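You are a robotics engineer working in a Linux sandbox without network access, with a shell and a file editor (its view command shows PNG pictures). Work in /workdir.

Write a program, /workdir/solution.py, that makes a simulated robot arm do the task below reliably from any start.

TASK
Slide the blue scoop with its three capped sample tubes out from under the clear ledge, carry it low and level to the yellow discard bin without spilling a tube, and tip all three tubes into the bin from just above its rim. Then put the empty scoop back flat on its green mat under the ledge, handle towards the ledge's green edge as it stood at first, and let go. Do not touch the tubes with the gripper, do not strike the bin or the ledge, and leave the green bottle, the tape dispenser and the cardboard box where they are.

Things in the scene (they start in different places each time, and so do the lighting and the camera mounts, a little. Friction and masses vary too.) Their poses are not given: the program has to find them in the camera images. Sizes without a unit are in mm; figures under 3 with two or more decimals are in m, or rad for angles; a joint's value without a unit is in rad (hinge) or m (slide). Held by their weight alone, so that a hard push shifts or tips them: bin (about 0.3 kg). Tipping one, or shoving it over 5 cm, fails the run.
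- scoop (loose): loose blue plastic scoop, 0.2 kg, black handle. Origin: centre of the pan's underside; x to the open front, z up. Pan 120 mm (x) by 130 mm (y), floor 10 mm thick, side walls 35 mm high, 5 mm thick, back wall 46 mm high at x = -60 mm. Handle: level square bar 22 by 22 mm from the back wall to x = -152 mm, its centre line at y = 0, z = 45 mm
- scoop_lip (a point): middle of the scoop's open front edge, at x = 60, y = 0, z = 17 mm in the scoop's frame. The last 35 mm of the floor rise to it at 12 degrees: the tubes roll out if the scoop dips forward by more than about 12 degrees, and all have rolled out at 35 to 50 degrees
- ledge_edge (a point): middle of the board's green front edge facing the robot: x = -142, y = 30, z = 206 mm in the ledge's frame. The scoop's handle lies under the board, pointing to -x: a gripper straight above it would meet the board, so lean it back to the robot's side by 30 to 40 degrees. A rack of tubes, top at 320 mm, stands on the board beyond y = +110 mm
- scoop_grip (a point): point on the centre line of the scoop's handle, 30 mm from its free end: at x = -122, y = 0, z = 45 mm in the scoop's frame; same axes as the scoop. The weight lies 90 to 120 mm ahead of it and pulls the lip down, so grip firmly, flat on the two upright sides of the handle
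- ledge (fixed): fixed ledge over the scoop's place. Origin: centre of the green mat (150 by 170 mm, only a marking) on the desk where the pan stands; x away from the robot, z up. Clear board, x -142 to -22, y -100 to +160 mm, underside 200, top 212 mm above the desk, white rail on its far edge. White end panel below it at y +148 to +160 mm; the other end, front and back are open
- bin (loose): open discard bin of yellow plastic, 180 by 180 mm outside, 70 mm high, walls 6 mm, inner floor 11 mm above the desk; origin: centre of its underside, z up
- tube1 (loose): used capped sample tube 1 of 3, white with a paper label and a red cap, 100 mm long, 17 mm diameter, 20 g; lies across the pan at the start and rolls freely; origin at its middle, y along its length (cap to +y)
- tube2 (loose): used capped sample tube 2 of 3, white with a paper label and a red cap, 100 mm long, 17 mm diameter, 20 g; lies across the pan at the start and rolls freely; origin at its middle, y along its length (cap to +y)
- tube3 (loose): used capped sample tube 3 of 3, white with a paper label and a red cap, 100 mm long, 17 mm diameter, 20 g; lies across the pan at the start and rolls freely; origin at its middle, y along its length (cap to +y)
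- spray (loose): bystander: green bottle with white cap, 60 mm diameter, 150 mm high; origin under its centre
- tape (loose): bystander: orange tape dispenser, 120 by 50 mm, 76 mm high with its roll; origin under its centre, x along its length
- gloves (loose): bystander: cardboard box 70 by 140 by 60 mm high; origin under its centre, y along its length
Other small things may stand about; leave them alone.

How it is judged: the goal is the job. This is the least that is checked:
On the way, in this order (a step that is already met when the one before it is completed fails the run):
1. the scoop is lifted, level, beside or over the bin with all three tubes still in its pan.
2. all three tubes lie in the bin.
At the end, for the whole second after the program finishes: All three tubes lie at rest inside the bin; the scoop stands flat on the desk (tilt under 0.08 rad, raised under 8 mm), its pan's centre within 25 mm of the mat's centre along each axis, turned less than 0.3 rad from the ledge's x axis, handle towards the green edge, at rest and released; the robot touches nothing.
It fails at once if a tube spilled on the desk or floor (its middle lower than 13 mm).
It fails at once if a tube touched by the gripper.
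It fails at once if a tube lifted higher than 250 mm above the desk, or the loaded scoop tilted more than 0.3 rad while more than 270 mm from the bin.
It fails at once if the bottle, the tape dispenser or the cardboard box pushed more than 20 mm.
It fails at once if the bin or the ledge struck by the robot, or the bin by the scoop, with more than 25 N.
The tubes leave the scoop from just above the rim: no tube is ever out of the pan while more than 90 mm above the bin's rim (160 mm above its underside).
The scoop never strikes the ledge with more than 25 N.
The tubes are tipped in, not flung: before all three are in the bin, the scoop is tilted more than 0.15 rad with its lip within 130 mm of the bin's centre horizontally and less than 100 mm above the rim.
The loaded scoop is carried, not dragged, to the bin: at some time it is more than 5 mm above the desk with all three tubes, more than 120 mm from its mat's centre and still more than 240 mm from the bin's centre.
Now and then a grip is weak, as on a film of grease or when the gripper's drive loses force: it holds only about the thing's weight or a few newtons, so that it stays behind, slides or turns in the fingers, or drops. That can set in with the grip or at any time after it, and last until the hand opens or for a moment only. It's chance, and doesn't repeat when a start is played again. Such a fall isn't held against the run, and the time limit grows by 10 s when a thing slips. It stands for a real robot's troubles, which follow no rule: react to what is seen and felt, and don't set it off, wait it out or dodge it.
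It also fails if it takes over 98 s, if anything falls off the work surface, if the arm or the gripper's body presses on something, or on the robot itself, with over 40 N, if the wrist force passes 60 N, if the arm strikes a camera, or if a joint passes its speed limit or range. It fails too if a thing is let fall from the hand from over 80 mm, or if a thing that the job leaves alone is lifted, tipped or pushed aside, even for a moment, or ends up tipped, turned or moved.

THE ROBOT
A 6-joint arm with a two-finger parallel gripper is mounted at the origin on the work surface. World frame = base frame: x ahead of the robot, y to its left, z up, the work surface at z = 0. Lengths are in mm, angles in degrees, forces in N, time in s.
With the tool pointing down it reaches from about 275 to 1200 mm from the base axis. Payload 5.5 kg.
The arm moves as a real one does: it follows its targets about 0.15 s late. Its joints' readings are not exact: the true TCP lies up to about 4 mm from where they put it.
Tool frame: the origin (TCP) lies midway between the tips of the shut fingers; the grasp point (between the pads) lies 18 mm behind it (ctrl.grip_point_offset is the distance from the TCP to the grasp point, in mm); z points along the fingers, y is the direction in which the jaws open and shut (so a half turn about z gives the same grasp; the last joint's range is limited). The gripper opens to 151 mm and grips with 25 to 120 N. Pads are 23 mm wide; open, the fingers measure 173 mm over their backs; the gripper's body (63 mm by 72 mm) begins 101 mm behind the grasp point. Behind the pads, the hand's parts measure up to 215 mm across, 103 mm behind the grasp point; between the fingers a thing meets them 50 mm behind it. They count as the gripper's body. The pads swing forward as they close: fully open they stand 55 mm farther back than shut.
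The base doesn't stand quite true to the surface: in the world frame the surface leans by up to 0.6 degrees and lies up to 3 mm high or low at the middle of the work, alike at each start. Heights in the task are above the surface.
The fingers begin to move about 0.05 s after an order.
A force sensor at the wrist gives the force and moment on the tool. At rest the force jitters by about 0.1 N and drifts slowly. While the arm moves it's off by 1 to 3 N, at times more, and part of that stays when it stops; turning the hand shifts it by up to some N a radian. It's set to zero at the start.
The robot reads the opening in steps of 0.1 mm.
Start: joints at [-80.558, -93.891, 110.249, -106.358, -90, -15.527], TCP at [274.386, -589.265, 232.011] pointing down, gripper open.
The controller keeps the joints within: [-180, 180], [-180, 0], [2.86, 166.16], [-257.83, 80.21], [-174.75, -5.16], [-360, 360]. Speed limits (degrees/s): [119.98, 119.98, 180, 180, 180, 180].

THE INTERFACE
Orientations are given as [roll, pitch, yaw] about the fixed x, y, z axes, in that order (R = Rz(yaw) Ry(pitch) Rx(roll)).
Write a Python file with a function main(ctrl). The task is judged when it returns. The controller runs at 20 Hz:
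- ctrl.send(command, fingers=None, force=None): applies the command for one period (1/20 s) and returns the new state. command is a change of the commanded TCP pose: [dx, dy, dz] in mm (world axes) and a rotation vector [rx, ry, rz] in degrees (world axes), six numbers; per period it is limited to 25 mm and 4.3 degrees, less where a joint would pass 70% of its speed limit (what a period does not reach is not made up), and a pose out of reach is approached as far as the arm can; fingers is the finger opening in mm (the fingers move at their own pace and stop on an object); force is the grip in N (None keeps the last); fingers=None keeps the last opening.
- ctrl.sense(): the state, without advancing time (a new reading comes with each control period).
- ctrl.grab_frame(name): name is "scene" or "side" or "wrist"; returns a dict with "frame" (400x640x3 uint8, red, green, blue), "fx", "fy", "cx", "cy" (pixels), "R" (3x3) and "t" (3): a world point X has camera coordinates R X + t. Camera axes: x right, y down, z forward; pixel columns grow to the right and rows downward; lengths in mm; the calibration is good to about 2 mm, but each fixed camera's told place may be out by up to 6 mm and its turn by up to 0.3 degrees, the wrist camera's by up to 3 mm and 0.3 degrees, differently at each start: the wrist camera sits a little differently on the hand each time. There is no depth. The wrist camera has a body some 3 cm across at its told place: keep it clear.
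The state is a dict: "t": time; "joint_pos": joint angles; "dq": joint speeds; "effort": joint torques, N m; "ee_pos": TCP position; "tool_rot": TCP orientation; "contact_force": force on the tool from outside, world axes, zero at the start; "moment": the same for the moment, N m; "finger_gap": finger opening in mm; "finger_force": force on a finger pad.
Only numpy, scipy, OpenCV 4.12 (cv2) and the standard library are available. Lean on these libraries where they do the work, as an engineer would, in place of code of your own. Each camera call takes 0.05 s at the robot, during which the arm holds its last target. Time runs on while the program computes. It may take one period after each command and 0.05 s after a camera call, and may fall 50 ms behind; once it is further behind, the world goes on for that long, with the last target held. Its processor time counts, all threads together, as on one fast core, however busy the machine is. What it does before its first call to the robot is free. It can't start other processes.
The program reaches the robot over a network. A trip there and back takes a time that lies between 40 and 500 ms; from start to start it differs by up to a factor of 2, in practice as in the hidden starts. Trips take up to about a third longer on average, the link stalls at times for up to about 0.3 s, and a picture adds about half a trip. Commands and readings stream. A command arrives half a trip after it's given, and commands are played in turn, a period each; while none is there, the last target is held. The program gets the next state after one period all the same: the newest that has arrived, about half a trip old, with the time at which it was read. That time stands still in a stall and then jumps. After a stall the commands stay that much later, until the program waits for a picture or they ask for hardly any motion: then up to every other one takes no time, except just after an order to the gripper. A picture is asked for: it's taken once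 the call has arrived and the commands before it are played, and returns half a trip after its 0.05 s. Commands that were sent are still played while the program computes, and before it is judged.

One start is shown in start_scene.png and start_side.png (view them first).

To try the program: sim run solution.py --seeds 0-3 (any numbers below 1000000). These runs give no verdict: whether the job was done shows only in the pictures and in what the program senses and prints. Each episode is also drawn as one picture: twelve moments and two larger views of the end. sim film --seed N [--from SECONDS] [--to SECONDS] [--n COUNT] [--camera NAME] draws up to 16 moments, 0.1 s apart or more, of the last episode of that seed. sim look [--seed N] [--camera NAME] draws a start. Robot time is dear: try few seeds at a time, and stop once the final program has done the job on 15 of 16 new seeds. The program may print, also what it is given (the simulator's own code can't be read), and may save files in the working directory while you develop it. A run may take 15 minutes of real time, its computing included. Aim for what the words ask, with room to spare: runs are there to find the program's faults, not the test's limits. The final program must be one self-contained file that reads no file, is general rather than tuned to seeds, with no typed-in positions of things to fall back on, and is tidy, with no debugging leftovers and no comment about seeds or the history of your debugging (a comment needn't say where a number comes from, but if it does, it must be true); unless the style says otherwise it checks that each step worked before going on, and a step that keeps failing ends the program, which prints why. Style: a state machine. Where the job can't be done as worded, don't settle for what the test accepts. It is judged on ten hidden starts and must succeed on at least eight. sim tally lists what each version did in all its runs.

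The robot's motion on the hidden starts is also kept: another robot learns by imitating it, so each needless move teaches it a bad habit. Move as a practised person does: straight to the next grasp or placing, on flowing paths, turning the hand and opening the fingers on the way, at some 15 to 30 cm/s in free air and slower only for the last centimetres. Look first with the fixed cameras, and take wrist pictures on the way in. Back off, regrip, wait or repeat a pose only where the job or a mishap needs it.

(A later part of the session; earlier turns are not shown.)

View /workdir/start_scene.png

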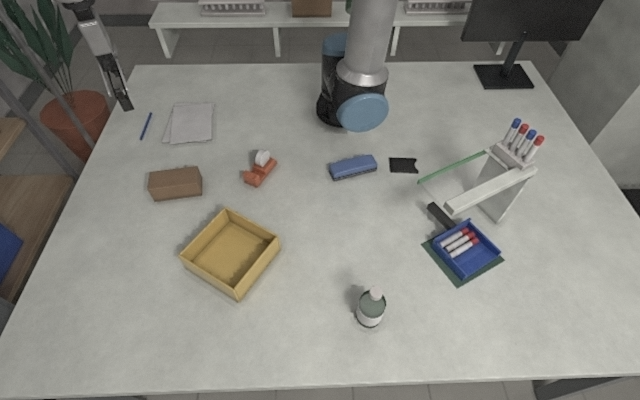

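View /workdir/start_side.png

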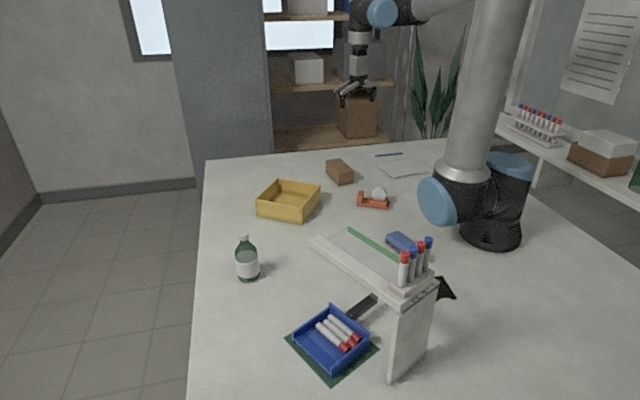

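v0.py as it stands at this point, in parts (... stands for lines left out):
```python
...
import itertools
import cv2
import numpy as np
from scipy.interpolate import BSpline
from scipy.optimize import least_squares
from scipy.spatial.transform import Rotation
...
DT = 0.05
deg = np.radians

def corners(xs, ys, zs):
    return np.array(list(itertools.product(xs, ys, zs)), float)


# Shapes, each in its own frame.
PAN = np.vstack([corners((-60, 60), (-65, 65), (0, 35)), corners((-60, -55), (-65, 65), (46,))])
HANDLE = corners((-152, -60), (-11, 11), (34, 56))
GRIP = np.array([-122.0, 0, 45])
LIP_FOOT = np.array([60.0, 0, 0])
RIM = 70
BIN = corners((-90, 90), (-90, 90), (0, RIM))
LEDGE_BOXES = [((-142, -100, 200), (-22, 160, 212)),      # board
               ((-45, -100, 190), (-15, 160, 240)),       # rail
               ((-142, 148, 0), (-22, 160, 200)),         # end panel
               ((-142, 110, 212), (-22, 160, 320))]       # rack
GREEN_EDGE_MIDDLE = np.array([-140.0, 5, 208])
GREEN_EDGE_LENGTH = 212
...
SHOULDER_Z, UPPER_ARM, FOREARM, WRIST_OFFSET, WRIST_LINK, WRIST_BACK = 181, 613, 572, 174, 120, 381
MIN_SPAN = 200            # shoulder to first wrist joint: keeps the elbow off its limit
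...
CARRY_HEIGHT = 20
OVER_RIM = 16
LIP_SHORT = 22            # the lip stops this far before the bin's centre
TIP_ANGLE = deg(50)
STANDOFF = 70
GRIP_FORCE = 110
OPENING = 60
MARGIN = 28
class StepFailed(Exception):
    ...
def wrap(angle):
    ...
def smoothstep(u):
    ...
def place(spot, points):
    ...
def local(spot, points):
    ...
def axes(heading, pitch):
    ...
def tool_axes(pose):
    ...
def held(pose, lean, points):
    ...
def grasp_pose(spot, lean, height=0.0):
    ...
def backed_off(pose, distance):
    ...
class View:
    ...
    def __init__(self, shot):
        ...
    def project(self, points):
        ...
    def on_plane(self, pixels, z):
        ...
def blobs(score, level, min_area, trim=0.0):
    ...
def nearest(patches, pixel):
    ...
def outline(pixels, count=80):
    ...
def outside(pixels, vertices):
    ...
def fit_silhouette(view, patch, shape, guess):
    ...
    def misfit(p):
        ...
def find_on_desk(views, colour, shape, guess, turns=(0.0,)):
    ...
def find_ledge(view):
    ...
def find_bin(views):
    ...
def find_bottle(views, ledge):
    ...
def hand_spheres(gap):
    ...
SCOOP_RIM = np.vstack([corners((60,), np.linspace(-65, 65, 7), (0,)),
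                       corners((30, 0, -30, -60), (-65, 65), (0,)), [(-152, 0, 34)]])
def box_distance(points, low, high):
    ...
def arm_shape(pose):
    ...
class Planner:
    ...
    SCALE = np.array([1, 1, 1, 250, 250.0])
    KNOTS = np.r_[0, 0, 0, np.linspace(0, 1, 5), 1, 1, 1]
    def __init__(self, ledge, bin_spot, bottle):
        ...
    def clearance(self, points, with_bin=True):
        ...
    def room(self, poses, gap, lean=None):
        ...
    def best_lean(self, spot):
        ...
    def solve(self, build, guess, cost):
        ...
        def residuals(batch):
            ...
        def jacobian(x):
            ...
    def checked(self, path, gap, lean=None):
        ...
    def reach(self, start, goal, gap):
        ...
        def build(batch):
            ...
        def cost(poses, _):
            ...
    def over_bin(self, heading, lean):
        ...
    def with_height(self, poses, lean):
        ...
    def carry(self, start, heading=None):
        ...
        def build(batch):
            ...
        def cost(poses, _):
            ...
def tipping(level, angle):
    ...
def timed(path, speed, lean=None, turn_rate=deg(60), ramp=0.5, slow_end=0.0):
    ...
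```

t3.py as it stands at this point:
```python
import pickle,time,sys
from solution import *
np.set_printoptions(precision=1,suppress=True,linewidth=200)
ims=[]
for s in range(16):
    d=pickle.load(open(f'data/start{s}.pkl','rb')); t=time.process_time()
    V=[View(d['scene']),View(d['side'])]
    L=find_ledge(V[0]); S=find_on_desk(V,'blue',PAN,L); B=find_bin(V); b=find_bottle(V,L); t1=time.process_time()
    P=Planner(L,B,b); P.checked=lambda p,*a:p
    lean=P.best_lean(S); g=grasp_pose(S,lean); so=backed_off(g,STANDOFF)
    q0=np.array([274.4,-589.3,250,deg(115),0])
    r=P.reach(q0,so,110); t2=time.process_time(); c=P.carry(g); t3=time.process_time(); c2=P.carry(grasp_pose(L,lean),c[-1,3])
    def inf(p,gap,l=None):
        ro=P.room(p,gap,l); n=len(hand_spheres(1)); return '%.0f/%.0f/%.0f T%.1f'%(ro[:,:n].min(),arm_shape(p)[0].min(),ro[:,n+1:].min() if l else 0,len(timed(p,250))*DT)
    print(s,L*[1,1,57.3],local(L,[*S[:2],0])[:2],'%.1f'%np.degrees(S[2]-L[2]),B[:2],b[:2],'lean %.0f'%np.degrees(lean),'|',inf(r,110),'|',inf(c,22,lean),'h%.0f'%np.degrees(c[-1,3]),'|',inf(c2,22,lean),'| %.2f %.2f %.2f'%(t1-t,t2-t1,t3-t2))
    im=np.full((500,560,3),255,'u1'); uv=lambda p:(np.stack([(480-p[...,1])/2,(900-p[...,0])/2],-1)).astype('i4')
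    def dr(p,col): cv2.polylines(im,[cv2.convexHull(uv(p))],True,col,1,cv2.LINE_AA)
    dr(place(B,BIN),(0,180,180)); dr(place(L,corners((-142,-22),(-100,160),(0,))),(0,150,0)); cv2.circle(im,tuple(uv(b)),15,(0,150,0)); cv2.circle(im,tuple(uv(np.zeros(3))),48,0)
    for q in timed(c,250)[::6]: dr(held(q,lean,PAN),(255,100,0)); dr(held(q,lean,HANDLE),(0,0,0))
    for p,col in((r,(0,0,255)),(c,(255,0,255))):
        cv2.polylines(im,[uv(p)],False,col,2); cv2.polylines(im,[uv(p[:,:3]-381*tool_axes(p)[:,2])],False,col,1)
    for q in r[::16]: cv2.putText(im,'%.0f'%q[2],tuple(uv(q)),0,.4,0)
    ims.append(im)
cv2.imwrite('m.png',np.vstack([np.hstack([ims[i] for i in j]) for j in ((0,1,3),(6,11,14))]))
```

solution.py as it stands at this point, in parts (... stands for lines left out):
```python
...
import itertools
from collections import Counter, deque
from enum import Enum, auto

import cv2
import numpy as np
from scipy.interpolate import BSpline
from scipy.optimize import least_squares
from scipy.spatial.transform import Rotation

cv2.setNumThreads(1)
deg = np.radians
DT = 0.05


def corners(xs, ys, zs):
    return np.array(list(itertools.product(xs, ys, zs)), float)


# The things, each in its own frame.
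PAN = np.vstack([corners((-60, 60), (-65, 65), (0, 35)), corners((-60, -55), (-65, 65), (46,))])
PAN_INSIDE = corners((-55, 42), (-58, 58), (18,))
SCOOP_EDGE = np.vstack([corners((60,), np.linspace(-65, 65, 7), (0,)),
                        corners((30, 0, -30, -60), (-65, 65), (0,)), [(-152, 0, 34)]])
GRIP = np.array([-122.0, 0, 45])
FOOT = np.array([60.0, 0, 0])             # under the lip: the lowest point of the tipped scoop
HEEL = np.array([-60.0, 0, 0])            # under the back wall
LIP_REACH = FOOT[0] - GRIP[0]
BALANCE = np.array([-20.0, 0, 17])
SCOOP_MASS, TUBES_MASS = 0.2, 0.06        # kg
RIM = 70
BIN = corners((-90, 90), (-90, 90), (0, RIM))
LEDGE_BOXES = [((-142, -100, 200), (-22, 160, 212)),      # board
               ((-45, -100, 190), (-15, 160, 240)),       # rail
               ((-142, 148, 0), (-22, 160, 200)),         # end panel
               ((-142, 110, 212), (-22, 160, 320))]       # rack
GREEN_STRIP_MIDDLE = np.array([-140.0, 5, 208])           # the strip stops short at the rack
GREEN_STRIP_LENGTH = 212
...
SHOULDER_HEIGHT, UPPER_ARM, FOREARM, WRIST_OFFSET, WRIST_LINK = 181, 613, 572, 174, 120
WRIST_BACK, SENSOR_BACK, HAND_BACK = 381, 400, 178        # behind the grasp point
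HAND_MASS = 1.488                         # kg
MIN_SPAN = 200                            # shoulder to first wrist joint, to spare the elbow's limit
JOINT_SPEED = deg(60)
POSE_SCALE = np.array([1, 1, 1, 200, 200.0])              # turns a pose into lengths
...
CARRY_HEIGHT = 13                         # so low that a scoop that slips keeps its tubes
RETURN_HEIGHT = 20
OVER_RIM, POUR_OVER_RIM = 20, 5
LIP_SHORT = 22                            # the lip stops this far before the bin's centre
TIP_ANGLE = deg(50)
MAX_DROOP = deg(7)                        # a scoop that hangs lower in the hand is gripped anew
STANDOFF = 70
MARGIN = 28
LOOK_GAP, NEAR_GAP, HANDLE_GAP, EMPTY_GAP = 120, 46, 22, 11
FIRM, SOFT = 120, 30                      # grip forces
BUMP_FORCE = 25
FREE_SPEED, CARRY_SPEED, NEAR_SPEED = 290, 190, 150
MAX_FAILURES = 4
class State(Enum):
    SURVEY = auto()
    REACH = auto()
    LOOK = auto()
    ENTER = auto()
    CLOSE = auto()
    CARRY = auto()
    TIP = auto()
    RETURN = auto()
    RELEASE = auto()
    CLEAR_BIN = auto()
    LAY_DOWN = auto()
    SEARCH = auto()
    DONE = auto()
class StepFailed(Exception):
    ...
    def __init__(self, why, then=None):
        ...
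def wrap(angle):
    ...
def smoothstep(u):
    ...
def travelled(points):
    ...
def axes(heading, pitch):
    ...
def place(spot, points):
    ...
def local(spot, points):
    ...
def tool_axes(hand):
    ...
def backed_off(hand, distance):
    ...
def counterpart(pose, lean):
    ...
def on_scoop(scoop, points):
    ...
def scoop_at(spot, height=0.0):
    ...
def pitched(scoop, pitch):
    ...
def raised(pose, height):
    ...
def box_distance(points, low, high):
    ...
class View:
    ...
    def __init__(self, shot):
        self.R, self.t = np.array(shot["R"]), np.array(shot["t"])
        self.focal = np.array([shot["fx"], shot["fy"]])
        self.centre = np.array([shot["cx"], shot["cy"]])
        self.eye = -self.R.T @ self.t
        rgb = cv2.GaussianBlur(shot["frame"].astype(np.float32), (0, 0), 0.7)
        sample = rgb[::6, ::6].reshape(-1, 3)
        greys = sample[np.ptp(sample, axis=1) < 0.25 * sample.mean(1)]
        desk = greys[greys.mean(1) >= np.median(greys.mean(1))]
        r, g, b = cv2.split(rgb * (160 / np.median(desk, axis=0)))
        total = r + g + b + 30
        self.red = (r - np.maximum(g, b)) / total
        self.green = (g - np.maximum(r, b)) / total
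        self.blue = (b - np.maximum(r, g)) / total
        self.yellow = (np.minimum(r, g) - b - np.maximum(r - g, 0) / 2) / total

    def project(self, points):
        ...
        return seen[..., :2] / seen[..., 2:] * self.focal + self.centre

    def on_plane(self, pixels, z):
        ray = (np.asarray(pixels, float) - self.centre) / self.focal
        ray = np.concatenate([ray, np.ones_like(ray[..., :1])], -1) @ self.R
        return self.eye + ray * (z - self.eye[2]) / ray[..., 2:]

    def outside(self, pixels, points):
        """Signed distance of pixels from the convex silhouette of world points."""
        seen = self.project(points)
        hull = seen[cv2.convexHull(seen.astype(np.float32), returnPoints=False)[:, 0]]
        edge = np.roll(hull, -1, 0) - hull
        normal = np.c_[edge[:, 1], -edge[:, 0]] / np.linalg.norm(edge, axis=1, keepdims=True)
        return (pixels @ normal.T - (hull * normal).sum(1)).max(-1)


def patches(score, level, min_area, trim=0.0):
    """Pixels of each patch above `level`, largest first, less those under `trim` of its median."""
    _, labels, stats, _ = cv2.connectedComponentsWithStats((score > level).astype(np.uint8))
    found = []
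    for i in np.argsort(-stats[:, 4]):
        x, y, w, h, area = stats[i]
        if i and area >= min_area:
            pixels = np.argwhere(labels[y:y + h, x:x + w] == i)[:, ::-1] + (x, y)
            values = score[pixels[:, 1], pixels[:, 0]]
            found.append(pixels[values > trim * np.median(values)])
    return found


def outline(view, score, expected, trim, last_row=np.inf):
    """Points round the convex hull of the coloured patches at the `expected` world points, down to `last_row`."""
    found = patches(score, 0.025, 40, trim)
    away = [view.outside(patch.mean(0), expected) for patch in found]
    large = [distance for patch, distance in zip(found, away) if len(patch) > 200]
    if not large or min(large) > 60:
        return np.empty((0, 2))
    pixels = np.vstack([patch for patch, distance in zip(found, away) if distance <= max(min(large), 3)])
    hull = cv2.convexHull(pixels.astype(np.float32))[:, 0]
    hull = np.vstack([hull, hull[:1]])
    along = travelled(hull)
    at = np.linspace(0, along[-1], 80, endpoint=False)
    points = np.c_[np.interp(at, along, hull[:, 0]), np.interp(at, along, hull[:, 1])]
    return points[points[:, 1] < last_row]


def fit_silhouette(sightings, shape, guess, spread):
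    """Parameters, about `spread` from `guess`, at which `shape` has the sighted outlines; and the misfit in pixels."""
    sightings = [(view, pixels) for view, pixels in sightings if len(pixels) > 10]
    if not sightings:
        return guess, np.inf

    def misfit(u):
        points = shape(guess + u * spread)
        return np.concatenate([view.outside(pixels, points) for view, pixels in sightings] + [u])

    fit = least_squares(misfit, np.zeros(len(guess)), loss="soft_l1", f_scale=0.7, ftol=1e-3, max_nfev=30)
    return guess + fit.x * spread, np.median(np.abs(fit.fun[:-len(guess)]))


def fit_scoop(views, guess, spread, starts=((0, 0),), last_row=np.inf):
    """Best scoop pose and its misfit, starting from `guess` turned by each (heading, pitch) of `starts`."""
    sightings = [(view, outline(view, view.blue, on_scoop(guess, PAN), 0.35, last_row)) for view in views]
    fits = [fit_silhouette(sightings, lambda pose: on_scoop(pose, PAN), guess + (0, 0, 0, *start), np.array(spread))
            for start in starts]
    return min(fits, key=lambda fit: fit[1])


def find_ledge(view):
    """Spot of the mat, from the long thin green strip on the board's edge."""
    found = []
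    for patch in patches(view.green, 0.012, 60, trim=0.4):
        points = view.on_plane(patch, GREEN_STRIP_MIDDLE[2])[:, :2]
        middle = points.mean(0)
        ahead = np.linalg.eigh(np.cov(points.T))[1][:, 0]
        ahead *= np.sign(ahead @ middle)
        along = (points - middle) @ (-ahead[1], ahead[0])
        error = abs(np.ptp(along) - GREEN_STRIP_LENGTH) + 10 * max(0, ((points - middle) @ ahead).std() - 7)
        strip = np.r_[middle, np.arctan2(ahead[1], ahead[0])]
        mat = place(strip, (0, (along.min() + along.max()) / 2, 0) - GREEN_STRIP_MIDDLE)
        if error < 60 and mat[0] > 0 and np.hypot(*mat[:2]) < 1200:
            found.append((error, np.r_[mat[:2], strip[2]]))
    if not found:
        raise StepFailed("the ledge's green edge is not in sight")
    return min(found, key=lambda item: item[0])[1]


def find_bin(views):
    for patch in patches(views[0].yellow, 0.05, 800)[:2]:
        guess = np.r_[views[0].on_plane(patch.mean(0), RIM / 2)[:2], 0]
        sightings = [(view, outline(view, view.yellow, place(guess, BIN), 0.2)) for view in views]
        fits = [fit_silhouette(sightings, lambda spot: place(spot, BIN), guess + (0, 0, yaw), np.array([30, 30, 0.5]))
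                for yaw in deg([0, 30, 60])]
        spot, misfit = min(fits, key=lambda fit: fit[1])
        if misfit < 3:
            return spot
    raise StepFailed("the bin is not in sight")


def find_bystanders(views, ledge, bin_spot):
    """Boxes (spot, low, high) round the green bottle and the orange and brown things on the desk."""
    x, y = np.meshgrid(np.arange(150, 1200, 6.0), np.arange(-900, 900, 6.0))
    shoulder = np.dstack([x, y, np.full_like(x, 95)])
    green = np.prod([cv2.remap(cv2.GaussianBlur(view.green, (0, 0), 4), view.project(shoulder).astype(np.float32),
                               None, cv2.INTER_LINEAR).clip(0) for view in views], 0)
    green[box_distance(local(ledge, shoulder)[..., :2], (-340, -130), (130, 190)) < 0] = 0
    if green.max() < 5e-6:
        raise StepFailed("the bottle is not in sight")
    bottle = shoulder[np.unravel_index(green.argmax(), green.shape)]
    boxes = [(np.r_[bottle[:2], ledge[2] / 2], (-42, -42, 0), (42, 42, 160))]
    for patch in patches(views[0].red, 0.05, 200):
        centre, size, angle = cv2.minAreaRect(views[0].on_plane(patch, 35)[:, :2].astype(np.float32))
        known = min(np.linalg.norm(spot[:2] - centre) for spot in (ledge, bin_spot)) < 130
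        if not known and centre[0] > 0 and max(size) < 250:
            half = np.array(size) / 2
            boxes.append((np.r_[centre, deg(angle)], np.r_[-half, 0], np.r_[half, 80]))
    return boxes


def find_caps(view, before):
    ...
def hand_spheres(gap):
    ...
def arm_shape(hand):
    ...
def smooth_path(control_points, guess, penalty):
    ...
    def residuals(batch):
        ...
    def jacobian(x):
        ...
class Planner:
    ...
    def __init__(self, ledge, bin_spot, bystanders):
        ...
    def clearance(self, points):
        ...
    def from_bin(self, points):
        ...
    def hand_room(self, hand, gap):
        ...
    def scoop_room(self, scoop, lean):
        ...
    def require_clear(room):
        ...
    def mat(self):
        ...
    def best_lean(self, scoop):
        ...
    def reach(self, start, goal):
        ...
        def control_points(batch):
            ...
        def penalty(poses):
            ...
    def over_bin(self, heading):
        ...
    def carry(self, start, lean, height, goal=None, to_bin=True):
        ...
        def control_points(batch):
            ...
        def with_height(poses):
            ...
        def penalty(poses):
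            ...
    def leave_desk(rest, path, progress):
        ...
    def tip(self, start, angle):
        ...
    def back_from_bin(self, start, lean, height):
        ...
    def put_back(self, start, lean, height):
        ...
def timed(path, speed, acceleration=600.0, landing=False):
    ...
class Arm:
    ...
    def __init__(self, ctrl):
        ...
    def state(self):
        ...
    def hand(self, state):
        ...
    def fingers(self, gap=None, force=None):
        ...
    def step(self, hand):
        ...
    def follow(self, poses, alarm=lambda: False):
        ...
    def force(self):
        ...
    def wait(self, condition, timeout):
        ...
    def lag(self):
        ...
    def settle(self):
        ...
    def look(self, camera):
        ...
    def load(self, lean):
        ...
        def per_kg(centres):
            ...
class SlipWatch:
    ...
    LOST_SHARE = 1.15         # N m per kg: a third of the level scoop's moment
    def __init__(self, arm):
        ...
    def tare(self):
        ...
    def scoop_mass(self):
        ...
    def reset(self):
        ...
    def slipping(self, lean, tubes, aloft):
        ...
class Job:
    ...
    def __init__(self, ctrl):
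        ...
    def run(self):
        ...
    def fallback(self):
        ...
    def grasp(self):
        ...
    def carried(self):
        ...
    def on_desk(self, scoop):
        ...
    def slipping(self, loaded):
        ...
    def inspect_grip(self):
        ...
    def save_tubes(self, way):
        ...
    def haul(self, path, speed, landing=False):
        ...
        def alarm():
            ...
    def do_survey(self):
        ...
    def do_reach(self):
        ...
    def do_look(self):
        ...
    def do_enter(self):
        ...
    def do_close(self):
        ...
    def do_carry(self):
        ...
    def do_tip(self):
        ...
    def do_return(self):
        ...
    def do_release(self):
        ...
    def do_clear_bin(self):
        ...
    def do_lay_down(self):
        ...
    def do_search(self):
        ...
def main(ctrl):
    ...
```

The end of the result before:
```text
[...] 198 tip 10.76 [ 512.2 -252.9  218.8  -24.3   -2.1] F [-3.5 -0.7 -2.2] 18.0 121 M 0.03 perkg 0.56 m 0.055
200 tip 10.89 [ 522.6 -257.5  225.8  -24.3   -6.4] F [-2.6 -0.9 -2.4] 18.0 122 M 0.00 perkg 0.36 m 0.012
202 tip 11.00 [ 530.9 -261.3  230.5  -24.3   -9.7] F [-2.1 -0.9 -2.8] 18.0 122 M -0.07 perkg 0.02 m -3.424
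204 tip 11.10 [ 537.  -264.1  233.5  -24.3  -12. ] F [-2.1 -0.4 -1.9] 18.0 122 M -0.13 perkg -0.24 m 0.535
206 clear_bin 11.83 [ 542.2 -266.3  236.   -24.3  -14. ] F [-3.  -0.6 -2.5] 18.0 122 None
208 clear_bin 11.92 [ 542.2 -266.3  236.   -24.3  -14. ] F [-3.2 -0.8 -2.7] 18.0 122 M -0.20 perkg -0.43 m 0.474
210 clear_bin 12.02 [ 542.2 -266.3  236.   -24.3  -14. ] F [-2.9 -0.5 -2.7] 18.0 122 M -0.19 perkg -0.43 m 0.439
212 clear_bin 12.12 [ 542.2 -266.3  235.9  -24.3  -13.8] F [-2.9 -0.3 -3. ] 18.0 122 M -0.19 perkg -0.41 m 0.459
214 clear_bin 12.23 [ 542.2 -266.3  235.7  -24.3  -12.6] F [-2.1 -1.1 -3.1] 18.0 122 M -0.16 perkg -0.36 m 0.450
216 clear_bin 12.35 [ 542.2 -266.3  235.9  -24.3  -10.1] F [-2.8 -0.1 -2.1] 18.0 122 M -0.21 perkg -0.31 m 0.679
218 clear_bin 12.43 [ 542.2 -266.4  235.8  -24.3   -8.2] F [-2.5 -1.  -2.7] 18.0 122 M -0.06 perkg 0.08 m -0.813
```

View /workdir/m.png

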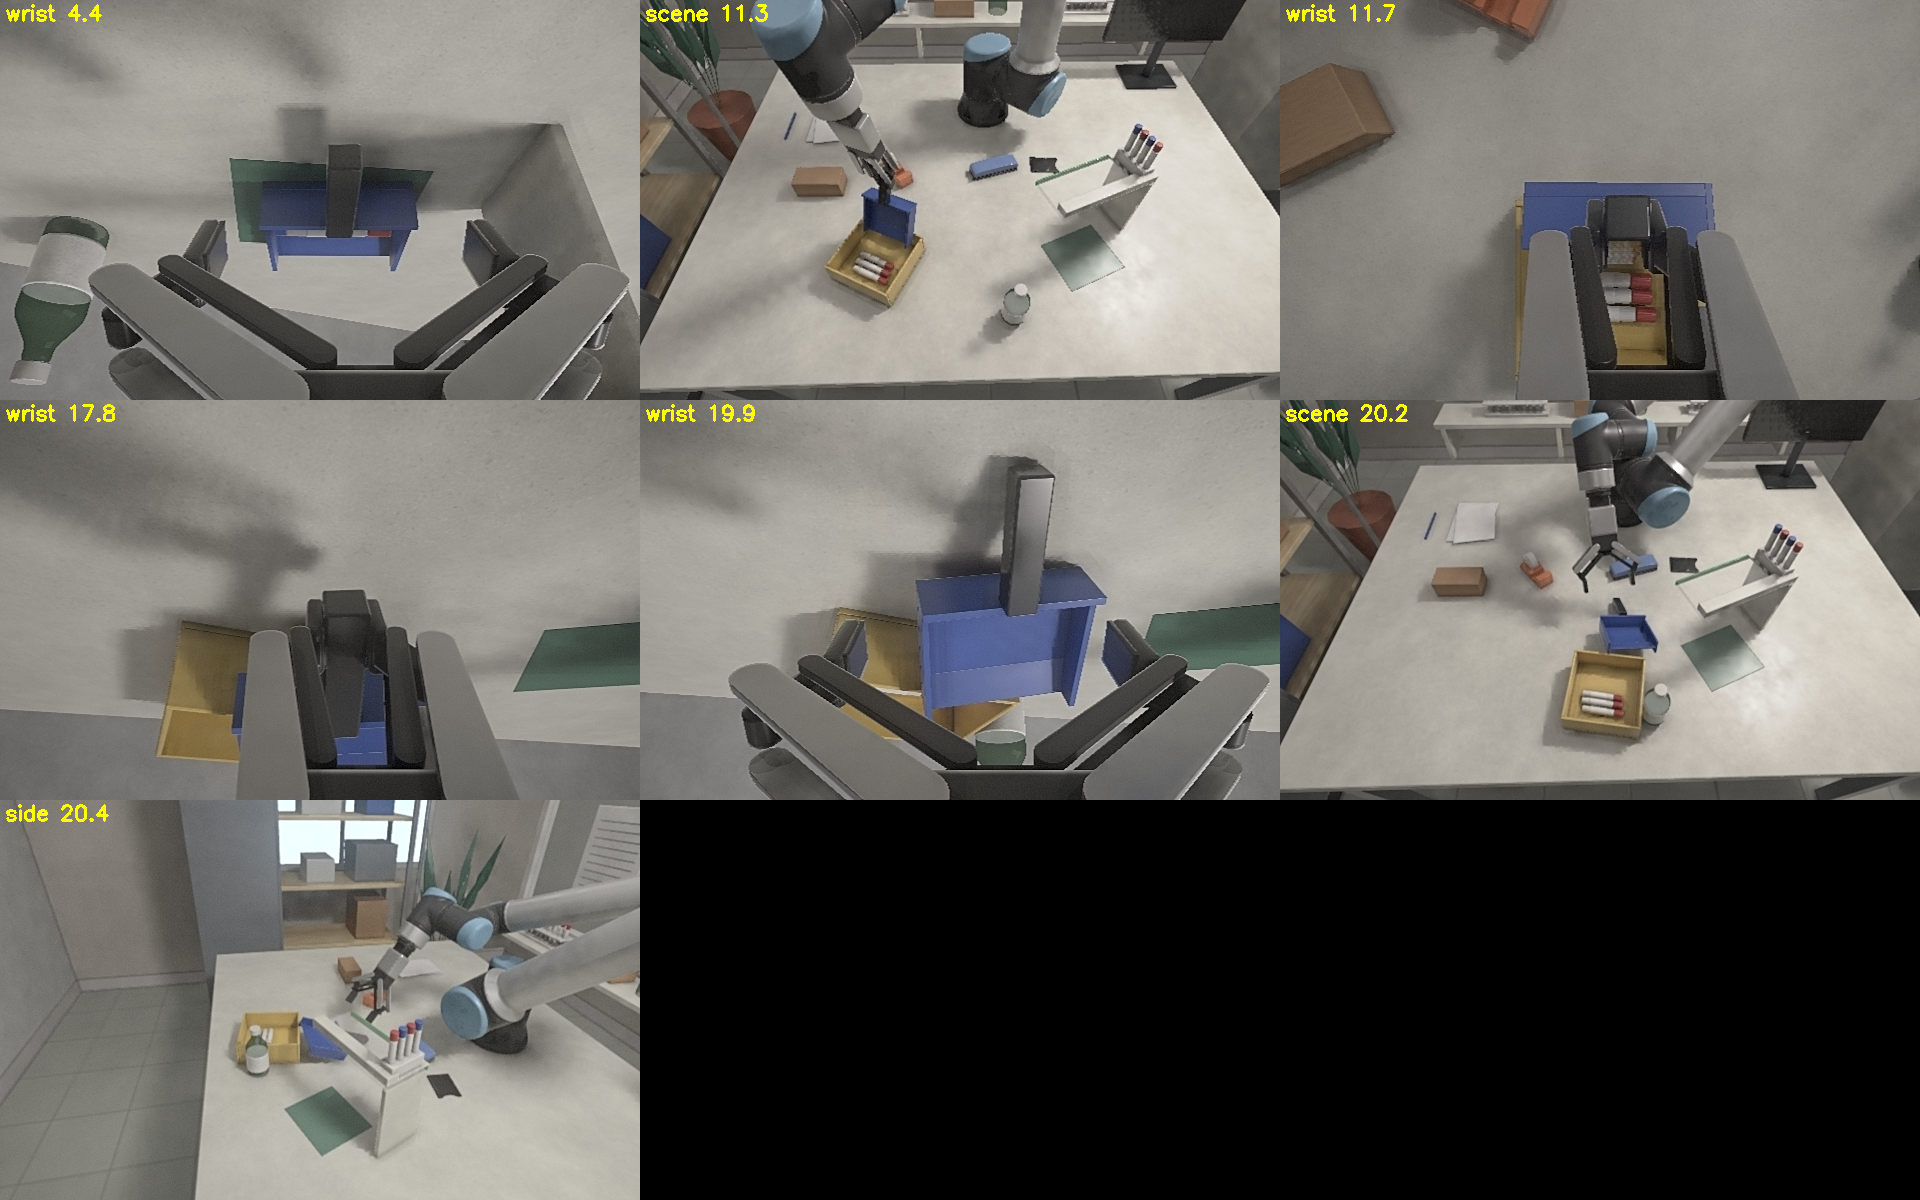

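```bash
cd /workdir; cp solution.py v1.py; python3 - <<'E'
s=open('solution.py').read()
def rep(a,b):
    global s
    assert s.count(a)==1,a
    s=s.replace(a,b)
rep("PAN_INSIDE =","HANDLE = corners((-152, -60), (-11, 11), (34, 56))\nPAN_INSIDE =")
rep('''        self.yellow = (np.minimum(r, g) - b - np.maximum(r - g, 0) / 2) / total
''','''        self.yellow = (np.minimum(r, g) - b - np.maximum(r - g, 0) / 2) / total
        self.black = np.where(np.maximum(np.abs(b - g), np.abs(r - g)) < 0.025 * total, 1 - total / 330, 0)
''')
a=s.index("def outline("); b=s.index("def find_ledge(")
s=s[:a]+'''def hull_points(pixels, count=80):
    """Evenly spaced points round the convex hull of the pixels."""
    hull = cv2.convexHull(pixels.astype(np.float32))[:, 0]
    hull = np.vstack([hull, hull[:1]])
    along = travelled(hull)
    at = np.linspace(0, along[-1], count, endpoint=False)
    return np.c_[np.interp(at, along, hull[:, 0]), np.interp(at, along, hull[:, 1])]


def outline(view, score, expected, trim):
    """Outline of the coloured patches at or nearest to the `expected` world points."""
    found = patches(score, 0.025, 40, trim)
    away = [view.outside(patch.mean(0), expected) for patch in found]
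    nearest = min((distance for patch, distance in zip(found, away) if len(patch) > 200), default=np.inf)
    if nearest > 60:
        return np.empty((0, 2))
    return hull_points(np.vstack([patch for patch, distance in zip(found, away) if distance <= max(nearest, 3)]))


def handle_outline(view, scoop):
    """Outline of the black bar that lies where the scoop's handle should be, if there is one."""
    expected = on_scoop(scoop, HANDLE)
    area = cv2.contourArea(cv2.convexHull(view.project(expected).astype(np.float32)))
    solid = cv2.morphologyEx(view.black, cv2.MORPH_OPEN, np.ones((3, 3), np.uint8))
    bars = [patch for patch in patches(solid, 0.1, 0.4 * area) if len(patch) < 2 * area
            and view.outside(patch.mean(0), expected) < 0.3 * np.sqrt(area)]
    return hull_points(bars[0]) if bars else np.empty((0, 2))


def fit_outlines(sightings, locate, guess, spread):
    """Parameters, about `spread` from `guess`, that best explain the sightings; and the misfit in pixels.

    A sighting is (view, outline, shape), and `locate(parameters, shape)` puts a shape in the world.
    Outline inside the silhouette counts for less, since something may hide that part of the shape."""
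    sightings = [sighting for sighting in sightings if len(sighting[1]) > 10]
    if not sightings:
        return guess, np.inf

    def misfit(u):
        off = np.concatenate([view.outside(pixels, locate(guess + u * spread, shape))
                              for view, pixels, shape in sightings])
        return np.r_[np.where(off < 0, 2 * np.arctan(off / 2), off), u]

    fit = least_squares(misfit, np.zeros(len(guess)), loss="soft_l1", ftol=1e-3, max_nfev=30)
    return guess + fit.x * spread, np.abs(fit.fun[:-len(guess)]).mean()


def fit_scoop(views, guess, spread, starts=((0, 0),), last_row=np.inf):
    """Best scoop pose and its misfit, starting from `guess` turned by each (heading, pitch) of `starts`.

    The pan's outline is used down to the pixel row `last_row`."""
    outlines = [outline(view, view.blue, on_scoop(guess, PAN), 0.35) for view in views]
    sightings = [(view, pixels[pixels[:, 1] < last_row], PAN) for view, pixels in zip(views, outlines)]
    return min((fit_outlines(sightings, on_scoop, guess + (0, 0, 0, *start), np.array(spread)) for start in starts),
               key=lambda fit: fit[1])


def fit_leaning_scoop(views, guess):
    """Pose and misfit of a scoop that may lean on something: from the pan first, then from pan and handle."""
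    spread = np.array([40, 40, 40, 0.4, 0.4])
    rough = fit_scoop(views, guess, spread, [(0, pitch - guess[4]) for pitch in deg([0, 25, 50])])[0]
    sightings = [(view, outline(view, view.blue, on_scoop(rough, PAN), 0.35), PAN) for view in views]
    return fit_outlines(sightings + [(view, handle_outline(view, rough), HANDLE) for view in views], on_scoop, rough, spread)


'''+s[b:]
rep('''        sightings = [(view, outline(view, view.yellow, place(guess, BIN), 0.2)) for view in views]
        fits = [fit_silhouette(sightings, lambda spot: place(spot, BIN), guess + (0, 0, yaw), np.array([30, 30, 0.5]))
                for yaw in deg([0, 30, 60])]
''','''        sightings = [(view, outline(view, view.yellow, place(guess, BIN), 0.2), BIN) for view in views]
        fits = [fit_outlines(sightings, place, guess + (0, 0, yaw), np.array([30, 30, 0.5])) for yaw in deg([0, 30, 60])]
''')
open('solution.py','w').write(s)
E
cat > t7.py <<'E'
import pickle,time
from solution import *
np.set_printoptions(precision=1,suppress=True,linewidth=220); U=np.array([1,1,1,57.3,57.3])
def draw(f,v,g,z=2,extra=()):
    im=cv2.resize(f['frame'][...,::-1],None,fx=z,fy=z,interpolation=cv2.INTER_CUBIC)
    for M in (PAN,HANDLE): cv2.polylines(im,[cv2.convexHull(((v.project(on_scoop(g,M))+.5)*z).astype('i4'))],True,(0,255,255),1)
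    for p in np.vstack([outline(v,v.blue,on_scoop(g,PAN),.35),handle_outline(v,g)]): cv2.circle(im,tuple(((p+.5)*z).astype(int)),1,(0,0,255),-1)
    u=(v.project(on_scoop(g,np.array([-50.,0,30])))*z).astype(int); im=cv2.copyMakeBorder(im,260,260,240,240,0)
    return im[u[1]:u[1]+520,u[0]:u[0]+480]
rows,pics=pickle.load(open('data/run_242746566_101615.pkl','rb'))
print([(i,p[0],round(p[2]['t'],1)) for i,p in enumerate(pics)])
V=[View(p[3]) for p in pics]; ims=[]
g0=np.array([582.3,-175.9,244.2,deg(-58.7),deg(50.3)])
t=time.process_time(); g,m=fit_leaning_scoop(V[8:10],g0); print('fixed',g*U,m,time.process_time()-t)
ims+=[draw(pics[k][3],V[k],g,5) for k in (8,9)]
for ks in ([10],[8,9,10],[11],[8,9,11]):
    t=time.process_time(); h,m=fit_leaning_scoop([V[k] for k in ks],g); print(ks,h*U,m,time.process_time()-t)
    if len(ks)==1: ims.append(draw(pics[ks[0]][3],V[ks[0]],h))
rows,pics=pickle.load(open('data/run_264500886_70520.pkl','rb')); V=[View(p[3]) for p in pics]
class C: grip_point_offset=18; sense=lambda s:rows[0][4]
A=Arm(C()); gr=counterpart(A.hand(pics[4][2]),deg(31))
g,m=fit_scoop([V[4]],gr,(1,1,1,.02,.3),((0,0),(0,.4)),V[4].project(gr[:3])[1]+12); print('inhand',(g-gr)*U,m); ims.append(draw(pics[4][3],V[4],g))
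g,m=fit_scoop([V[4]],gr,(3,3,3,.02,.3),((0,0),(0,.3),(0,.6)),V[4].project(gr[:3])[1]+12); print('inhand',(g-gr)*U,m); ims.append(draw(pics[3][3],V[3],g,5))
g,m=fit_leaning_scoop(V[7:9],np.array([509,-58,40,.2,0])); print(g*U,m); ims.append(draw(pics[7][3],V[7],g,5))
g,m=fit_leaning_scoop(V[6:7],g); print(g*U,m); ims.append(draw(pics[6][3],V[6],g))
cv2.imwrite('m.png',np.vstack([np.hstack(ims[:4]),np.hstack(ims[4:])]))
E
OMP_NUM_THREADS=1 python3 t7.py
```

View /workdir/m.png

```text
[(0, 'scene', 0.2), (1, 'side', 0.5), (2, 'wrist', 4.9), (3, 'wrist', 7.1), (4, 'wrist', 9.0), (5, 'scene', 16.0), (6, 'wrist', 16.3), (7, 'wrist', 17.4), (8, 'scene', 19.3), (9, 'side', 19.5), (10, 'wrist', 21.2), (11, 'wrist', 22.3), (12, 'scene', 25.4), (13, 'side', 25.6), (14, 'wrist', 27.0), (15, 'wrist', 28.1), (16, 'wrist', 29.9), (17, 'scene', 31.6), (18, 'side', 31.8), (19, 'wrist', 33.1), (20, 'wrist', 34.1), (21, 'scene', 37.2), (22, 'side', 37.5), (23, 'wrist', 38.6), (24, 'scene', 38.9), (25, 'side', 39.1)]
fixed [ 608.  -193.4  138.1  -73.9   31.1] 1.0147137289206616 0.04440960500000002
[10] [ 575.6 -129.5  297.7  -72.9   41.2] 2.156967437171407 0.04241854299999992
[8, 9, 10] [ 587.4 -165.    69.   -72.     2.7] 5.625395669854535 0.07472108799999999
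[11] [553.3 -66.5 272.9 -73.5  32.8] 2.344209543375773 0.04928457799999997
[8, 9, 11] [ 595.5 -162.9   76.5  -75.8    4.2] 7.090079009785055 0.06382896900000001
inhand [ -0.    0.   -0.  -14.    4.8] 1.550503037445225
inhand [  0.2  -0.1   0.  -14.    5. ] 1.5502072298170642
[453.  -40.6  10.7   9.3 -23. ] 1.7444587122467927
[361.9 -94.2 123.3   6.2  -3. ] 2.3106723170084416
```

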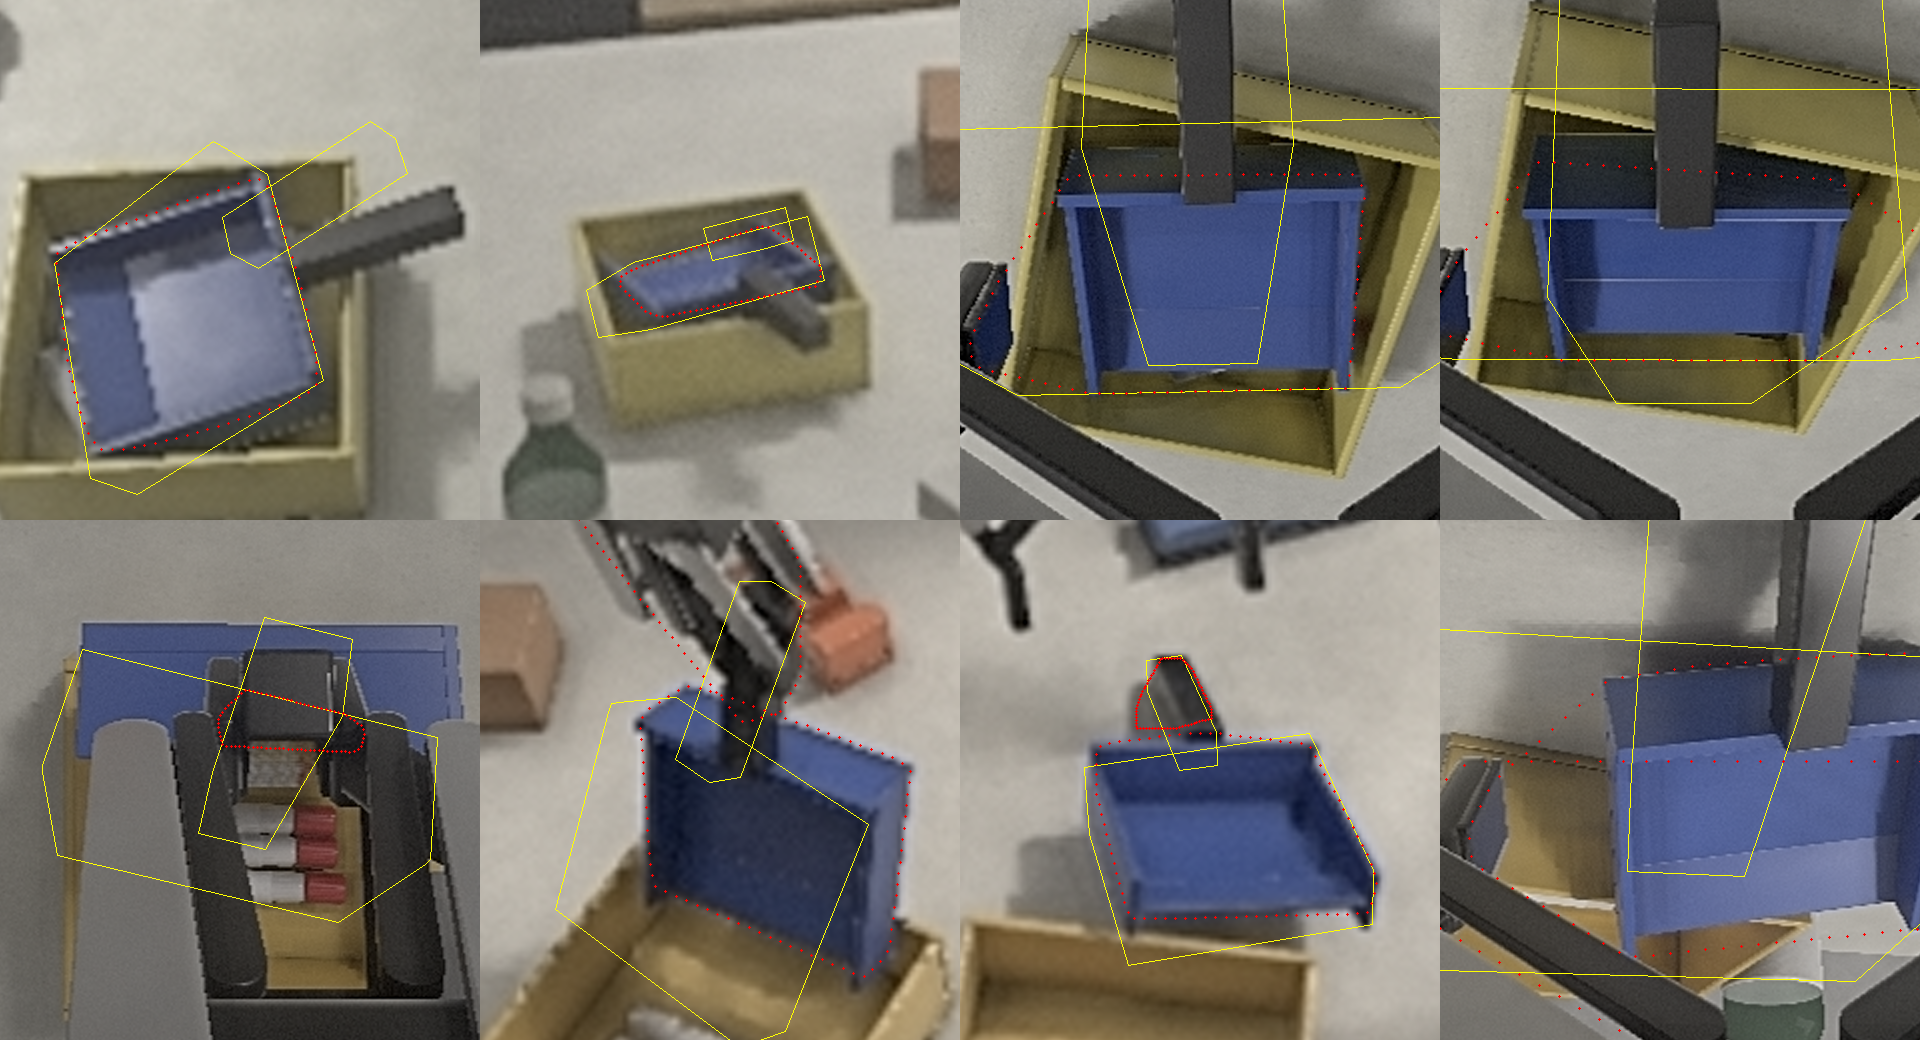

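```bash
cd /workdir; cp v1.py solution.py; python3 - <<'E'
s=open('solution.py').read()
def rep(a,b):
    global s
    assert s.count(a)==1,a
    s=s.replace(a,b)
rep("from scipy.optimize import least_squares","from scipy.optimize import differential_evolution, least_squares")
rep("PAN_INSIDE =","""PAN_SKIN = np.vstack([corners(np.linspace(-50, 55, 5), np.linspace(-55, 55, 5), (12,)),
                      corners(np.linspace(-55, 55, 5), (-60, 60), (28,)), corners((-57,), (-55, -30, 30, 55), (40,))])
HANDLE_AXIS = corners(np.linspace(-148, -64, 12), (0,), (45,))
PAN_INSIDE =""")
rep('''        self.yellow = (np.minimum(r, g) - b - np.maximum(r - g, 0) / 2) / total
''','''        self.yellow = (np.minimum(r, g) - b - np.maximum(r - g, 0) / 2) / total
        self.black = (np.abs(b - g) + np.abs(r - g) < 0.04 * total) * np.clip((430 - total) / 150, 0, 1)
''')
rep('''    def outside(self''','''    def sample(self, image, points):
        """Values of an image at a table of world points."""
        return cv2.remap(image, self.project(points).astype(np.float32), None, cv2.INTER_LINEAR)

    def outside(self''')
rep('''cv2.remap(cv2.GaussianBlur(view.green, (0, 0), 4), view.project(shoulder).astype(np.float32),
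                               None, cv2.INTER_LINEAR).clip(0) for view in views], 0)''','''view.sample(blurred(view.green, 4), shoulder).clip(0) for view in views], 0)''')
rep("def patches(",'''def blurred(image, sigma):
    return cv2.GaussianBlur(image.astype(np.float32), (0, 0), sigma)


def patches(''')
a=s.index("def outline("); b=s.index("def fit_silhouette(")
s=s[:a]+'''def outline(view, score, expected, trim, last_row=None):
    """Points round the convex hull of the coloured patch nearest to the `expected` world points.

    With `last_row`, the fingers cut the thing into pieces and hide it below that pixel row."""
    found = patches(score, 0.025, 200, trim)
    away = [view.outside(patch.mean(0), expected) for patch in found]
    if not found or min(away) > 50:
        return np.empty((0, 2))
    pieces = [patch for patch, distance in zip(found, away) if distance <= (50 if last_row else max(min(away), -10))]
    hull = cv2.convexHull(np.vstack(pieces).astype(np.float32))[:, 0]
    hull = np.vstack([hull, hull[:1]])
    along = travelled(hull)
    at = np.linspace(0, along[-1], 80, endpoint=False)
    points = np.c_[np.interp(at, along, hull[:, 0]), np.interp(at, along, hull[:, 1])]
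    return points[points[:, 1] < last_row] if last_row else points


'''+s[b:]
rep("last_row=np.inf","last_row=None")
rep("def find_ledge(",'''def search_scoop(views, guess):
    """Scoop pose near `guess` at which all views show a blue pan and a black bar; and how well they do, up to 1."""
    evidence = []
    for view in views:
        sigma = 5 * view.focal[0] / np.linalg.norm(view.eye - guess[:3])
        bar = blurred(view.black, sigma) - 0.5 * blurred(view.black, 3 * sigma)
        evidence.append((view, blurred(view.blue > 0.02, sigma), bar))

    def cost(poses):
        pan, handle = on_scoop(poses.T, PAN_SKIN), on_scoop(poses.T, HANDLE_AXIS)
        return -np.mean([0.5 * view.sample(blue, pan).mean(1) + 0.7 * view.sample(bar, handle).mean(1)
                         for view, blue, bar in evidence], 0)

    bounds = [(guess[0] - 120, guess[0] + 120), (guess[1] - 120, guess[1] + 120), (25, 220),
              (guess[3] - 0.8, guess[3] + 0.8), (-0.3, 1.3)]
    fit = differential_evolution(cost, bounds, popsize=40, maxiter=80, tol=1e-3, rng=0, polish=False,
                                 vectorized=True, updating="deferred")
    return fit.x, -fit.fun


def find_ledge(''')
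open('solution.py','w').write(s)
E
cat > t7.py <<'E'
import pickle,time
from solution import *
HANDLE=corners((-152,-60),(-11,11),(34,56))
np.set_printoptions(precision=1,suppress=True,linewidth=220); U=np.array([1,1,1,57.3,57.3])
def draw(f,v,g,z=2,extra=()):
    im=cv2.resize(f['frame'][...,::-1],None,fx=z,fy=z,interpolation=cv2.INTER_CUBIC)
    for M in (PAN,HANDLE): cv2.polylines(im,[cv2.convexHull(((v.project(on_scoop(g,M))+.5)*z).astype('i4'))],True,(0,255,255),1)
    u=(v.project(on_scoop(g,np.array([-50.,0,30])))*z).astype(int); im=cv2.copyMakeBorder(im,260,260,240,240,0)
    return im[u[1]:u[1]+520,u[0]:u[0]+480]
rows,pics=pickle.load(open('data/run_242746566_101615.pkl','rb'))
V=[View(p[3]) for p in pics]; ims=[]
g0=np.array([560.3,-200,244.2,deg(-50.7),deg(50.3)])
for ks in ([8,9],[8,9,11],[12,13],[12,13,14],[8,9,10]):
    t=time.process_time(); g,m=search_scoop([V[k] for k in ks],g0); print(ks,g*U,m,time.process_time()-t)
ims+=[draw(pics[k][3],V[k],g,5) for k in (8,9)]+[draw(pics[k][3],V[k],g,2) for k in (10,11)]
rows,pics=pickle.load(open('data/run_264500886_70520.pkl','rb')); V=[View(p[3]) for p in pics]
class C: grip_point_offset=18; sense=lambda s:rows[0][4]
A=Arm(C()); gr=counterpart(A.hand(pics[4][2]),deg(31))
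for sp in (1,3):
  g,m=fit_scoop([V[4]],gr,(sp,sp,sp,.02,.3),((0,0),(0,.3),(0,.6)),V[4].project(gr[:3])[1]+12); print('inhand',(g-gr)*U,m)
ims.append(draw(pics[4][3],V[4],g)); ims.append(draw(pics[3][3],V[3],g,5))
g,m=search_scoop(V[6:9],np.array([509,-58,40,.2,0])); print(g*U,m); ims.append(draw(pics[7][3],V[7],g,5)); ims.append(draw(pics[6][3],V[6],g))
cv2.imwrite('m.png',np.vstack([np.hstack(ims[:4]),np.hstack(ims[4:])]))
for s in range(6):
    d=pickle.load(open(f'data/start{s}.pkl','rb')); V=[View(d['scene']),View(d['side'])]
    S,_=fit_scoop(V[:1],scoop_at(find_ledge(V[0])),(30,30,0,.3,0)); g,m=search_scoop(V,S+(30,-40,0,.2,0)); print((g-S)*U,m)
E
OMP_NUM_THREADS=1 python3 t7.py
```

View /workdir/m.png

```text
[8, 9] [ 600.  -167.5   93.5  -78.8    9.7] 0.7514362335205078 0.08276632299999997
[8, 9, 11] [ 591.8 -169.3   84.9  -74.6    7.9] 0.7652934193611145 0.10051726699999997
[12, 13] [ 602.2 -165.4   93.2  -78.8    9. ] 0.7478427886962891 0.08217043300000004
[12, 13, 14] [ 596.5 -167.2   87.3  -76.7    8. ] 0.7554818987846375 0.10522417100000003
[8, 9, 10] [ 593.  -169.3   86.1  -75.1    7.8] 0.7557201385498047 0.09452384199999997
inhand [ 1.6  0.4  0.4 -0.4 24.8] 0.12821101617851127
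inhand [ 2.1  0.2  0.6 -0.4 25.2] 0.12279093130896968
[455.7 -43.3  25.   13.6 -17.2] 0.6578453183174133
[ 3.7 -3.2 -0.5  0.8 -0.4] 0.7073583006858826
[-4.1 -0.1 -6.7  1.2 -3.5] 0.8368277549743652
[9.5 1.9 8.1 1.4 2.1] 0.6543571949005127
[-1.4 -5.5 -5.2  3.8 -3.7] 0.8001236915588379
[  1.3  10.  -14.2  -4.3  -8.2] 0.7653173804283142
[ 0.9  1.  -8.8  1.6 -5.3] 0.6964161992073059
```

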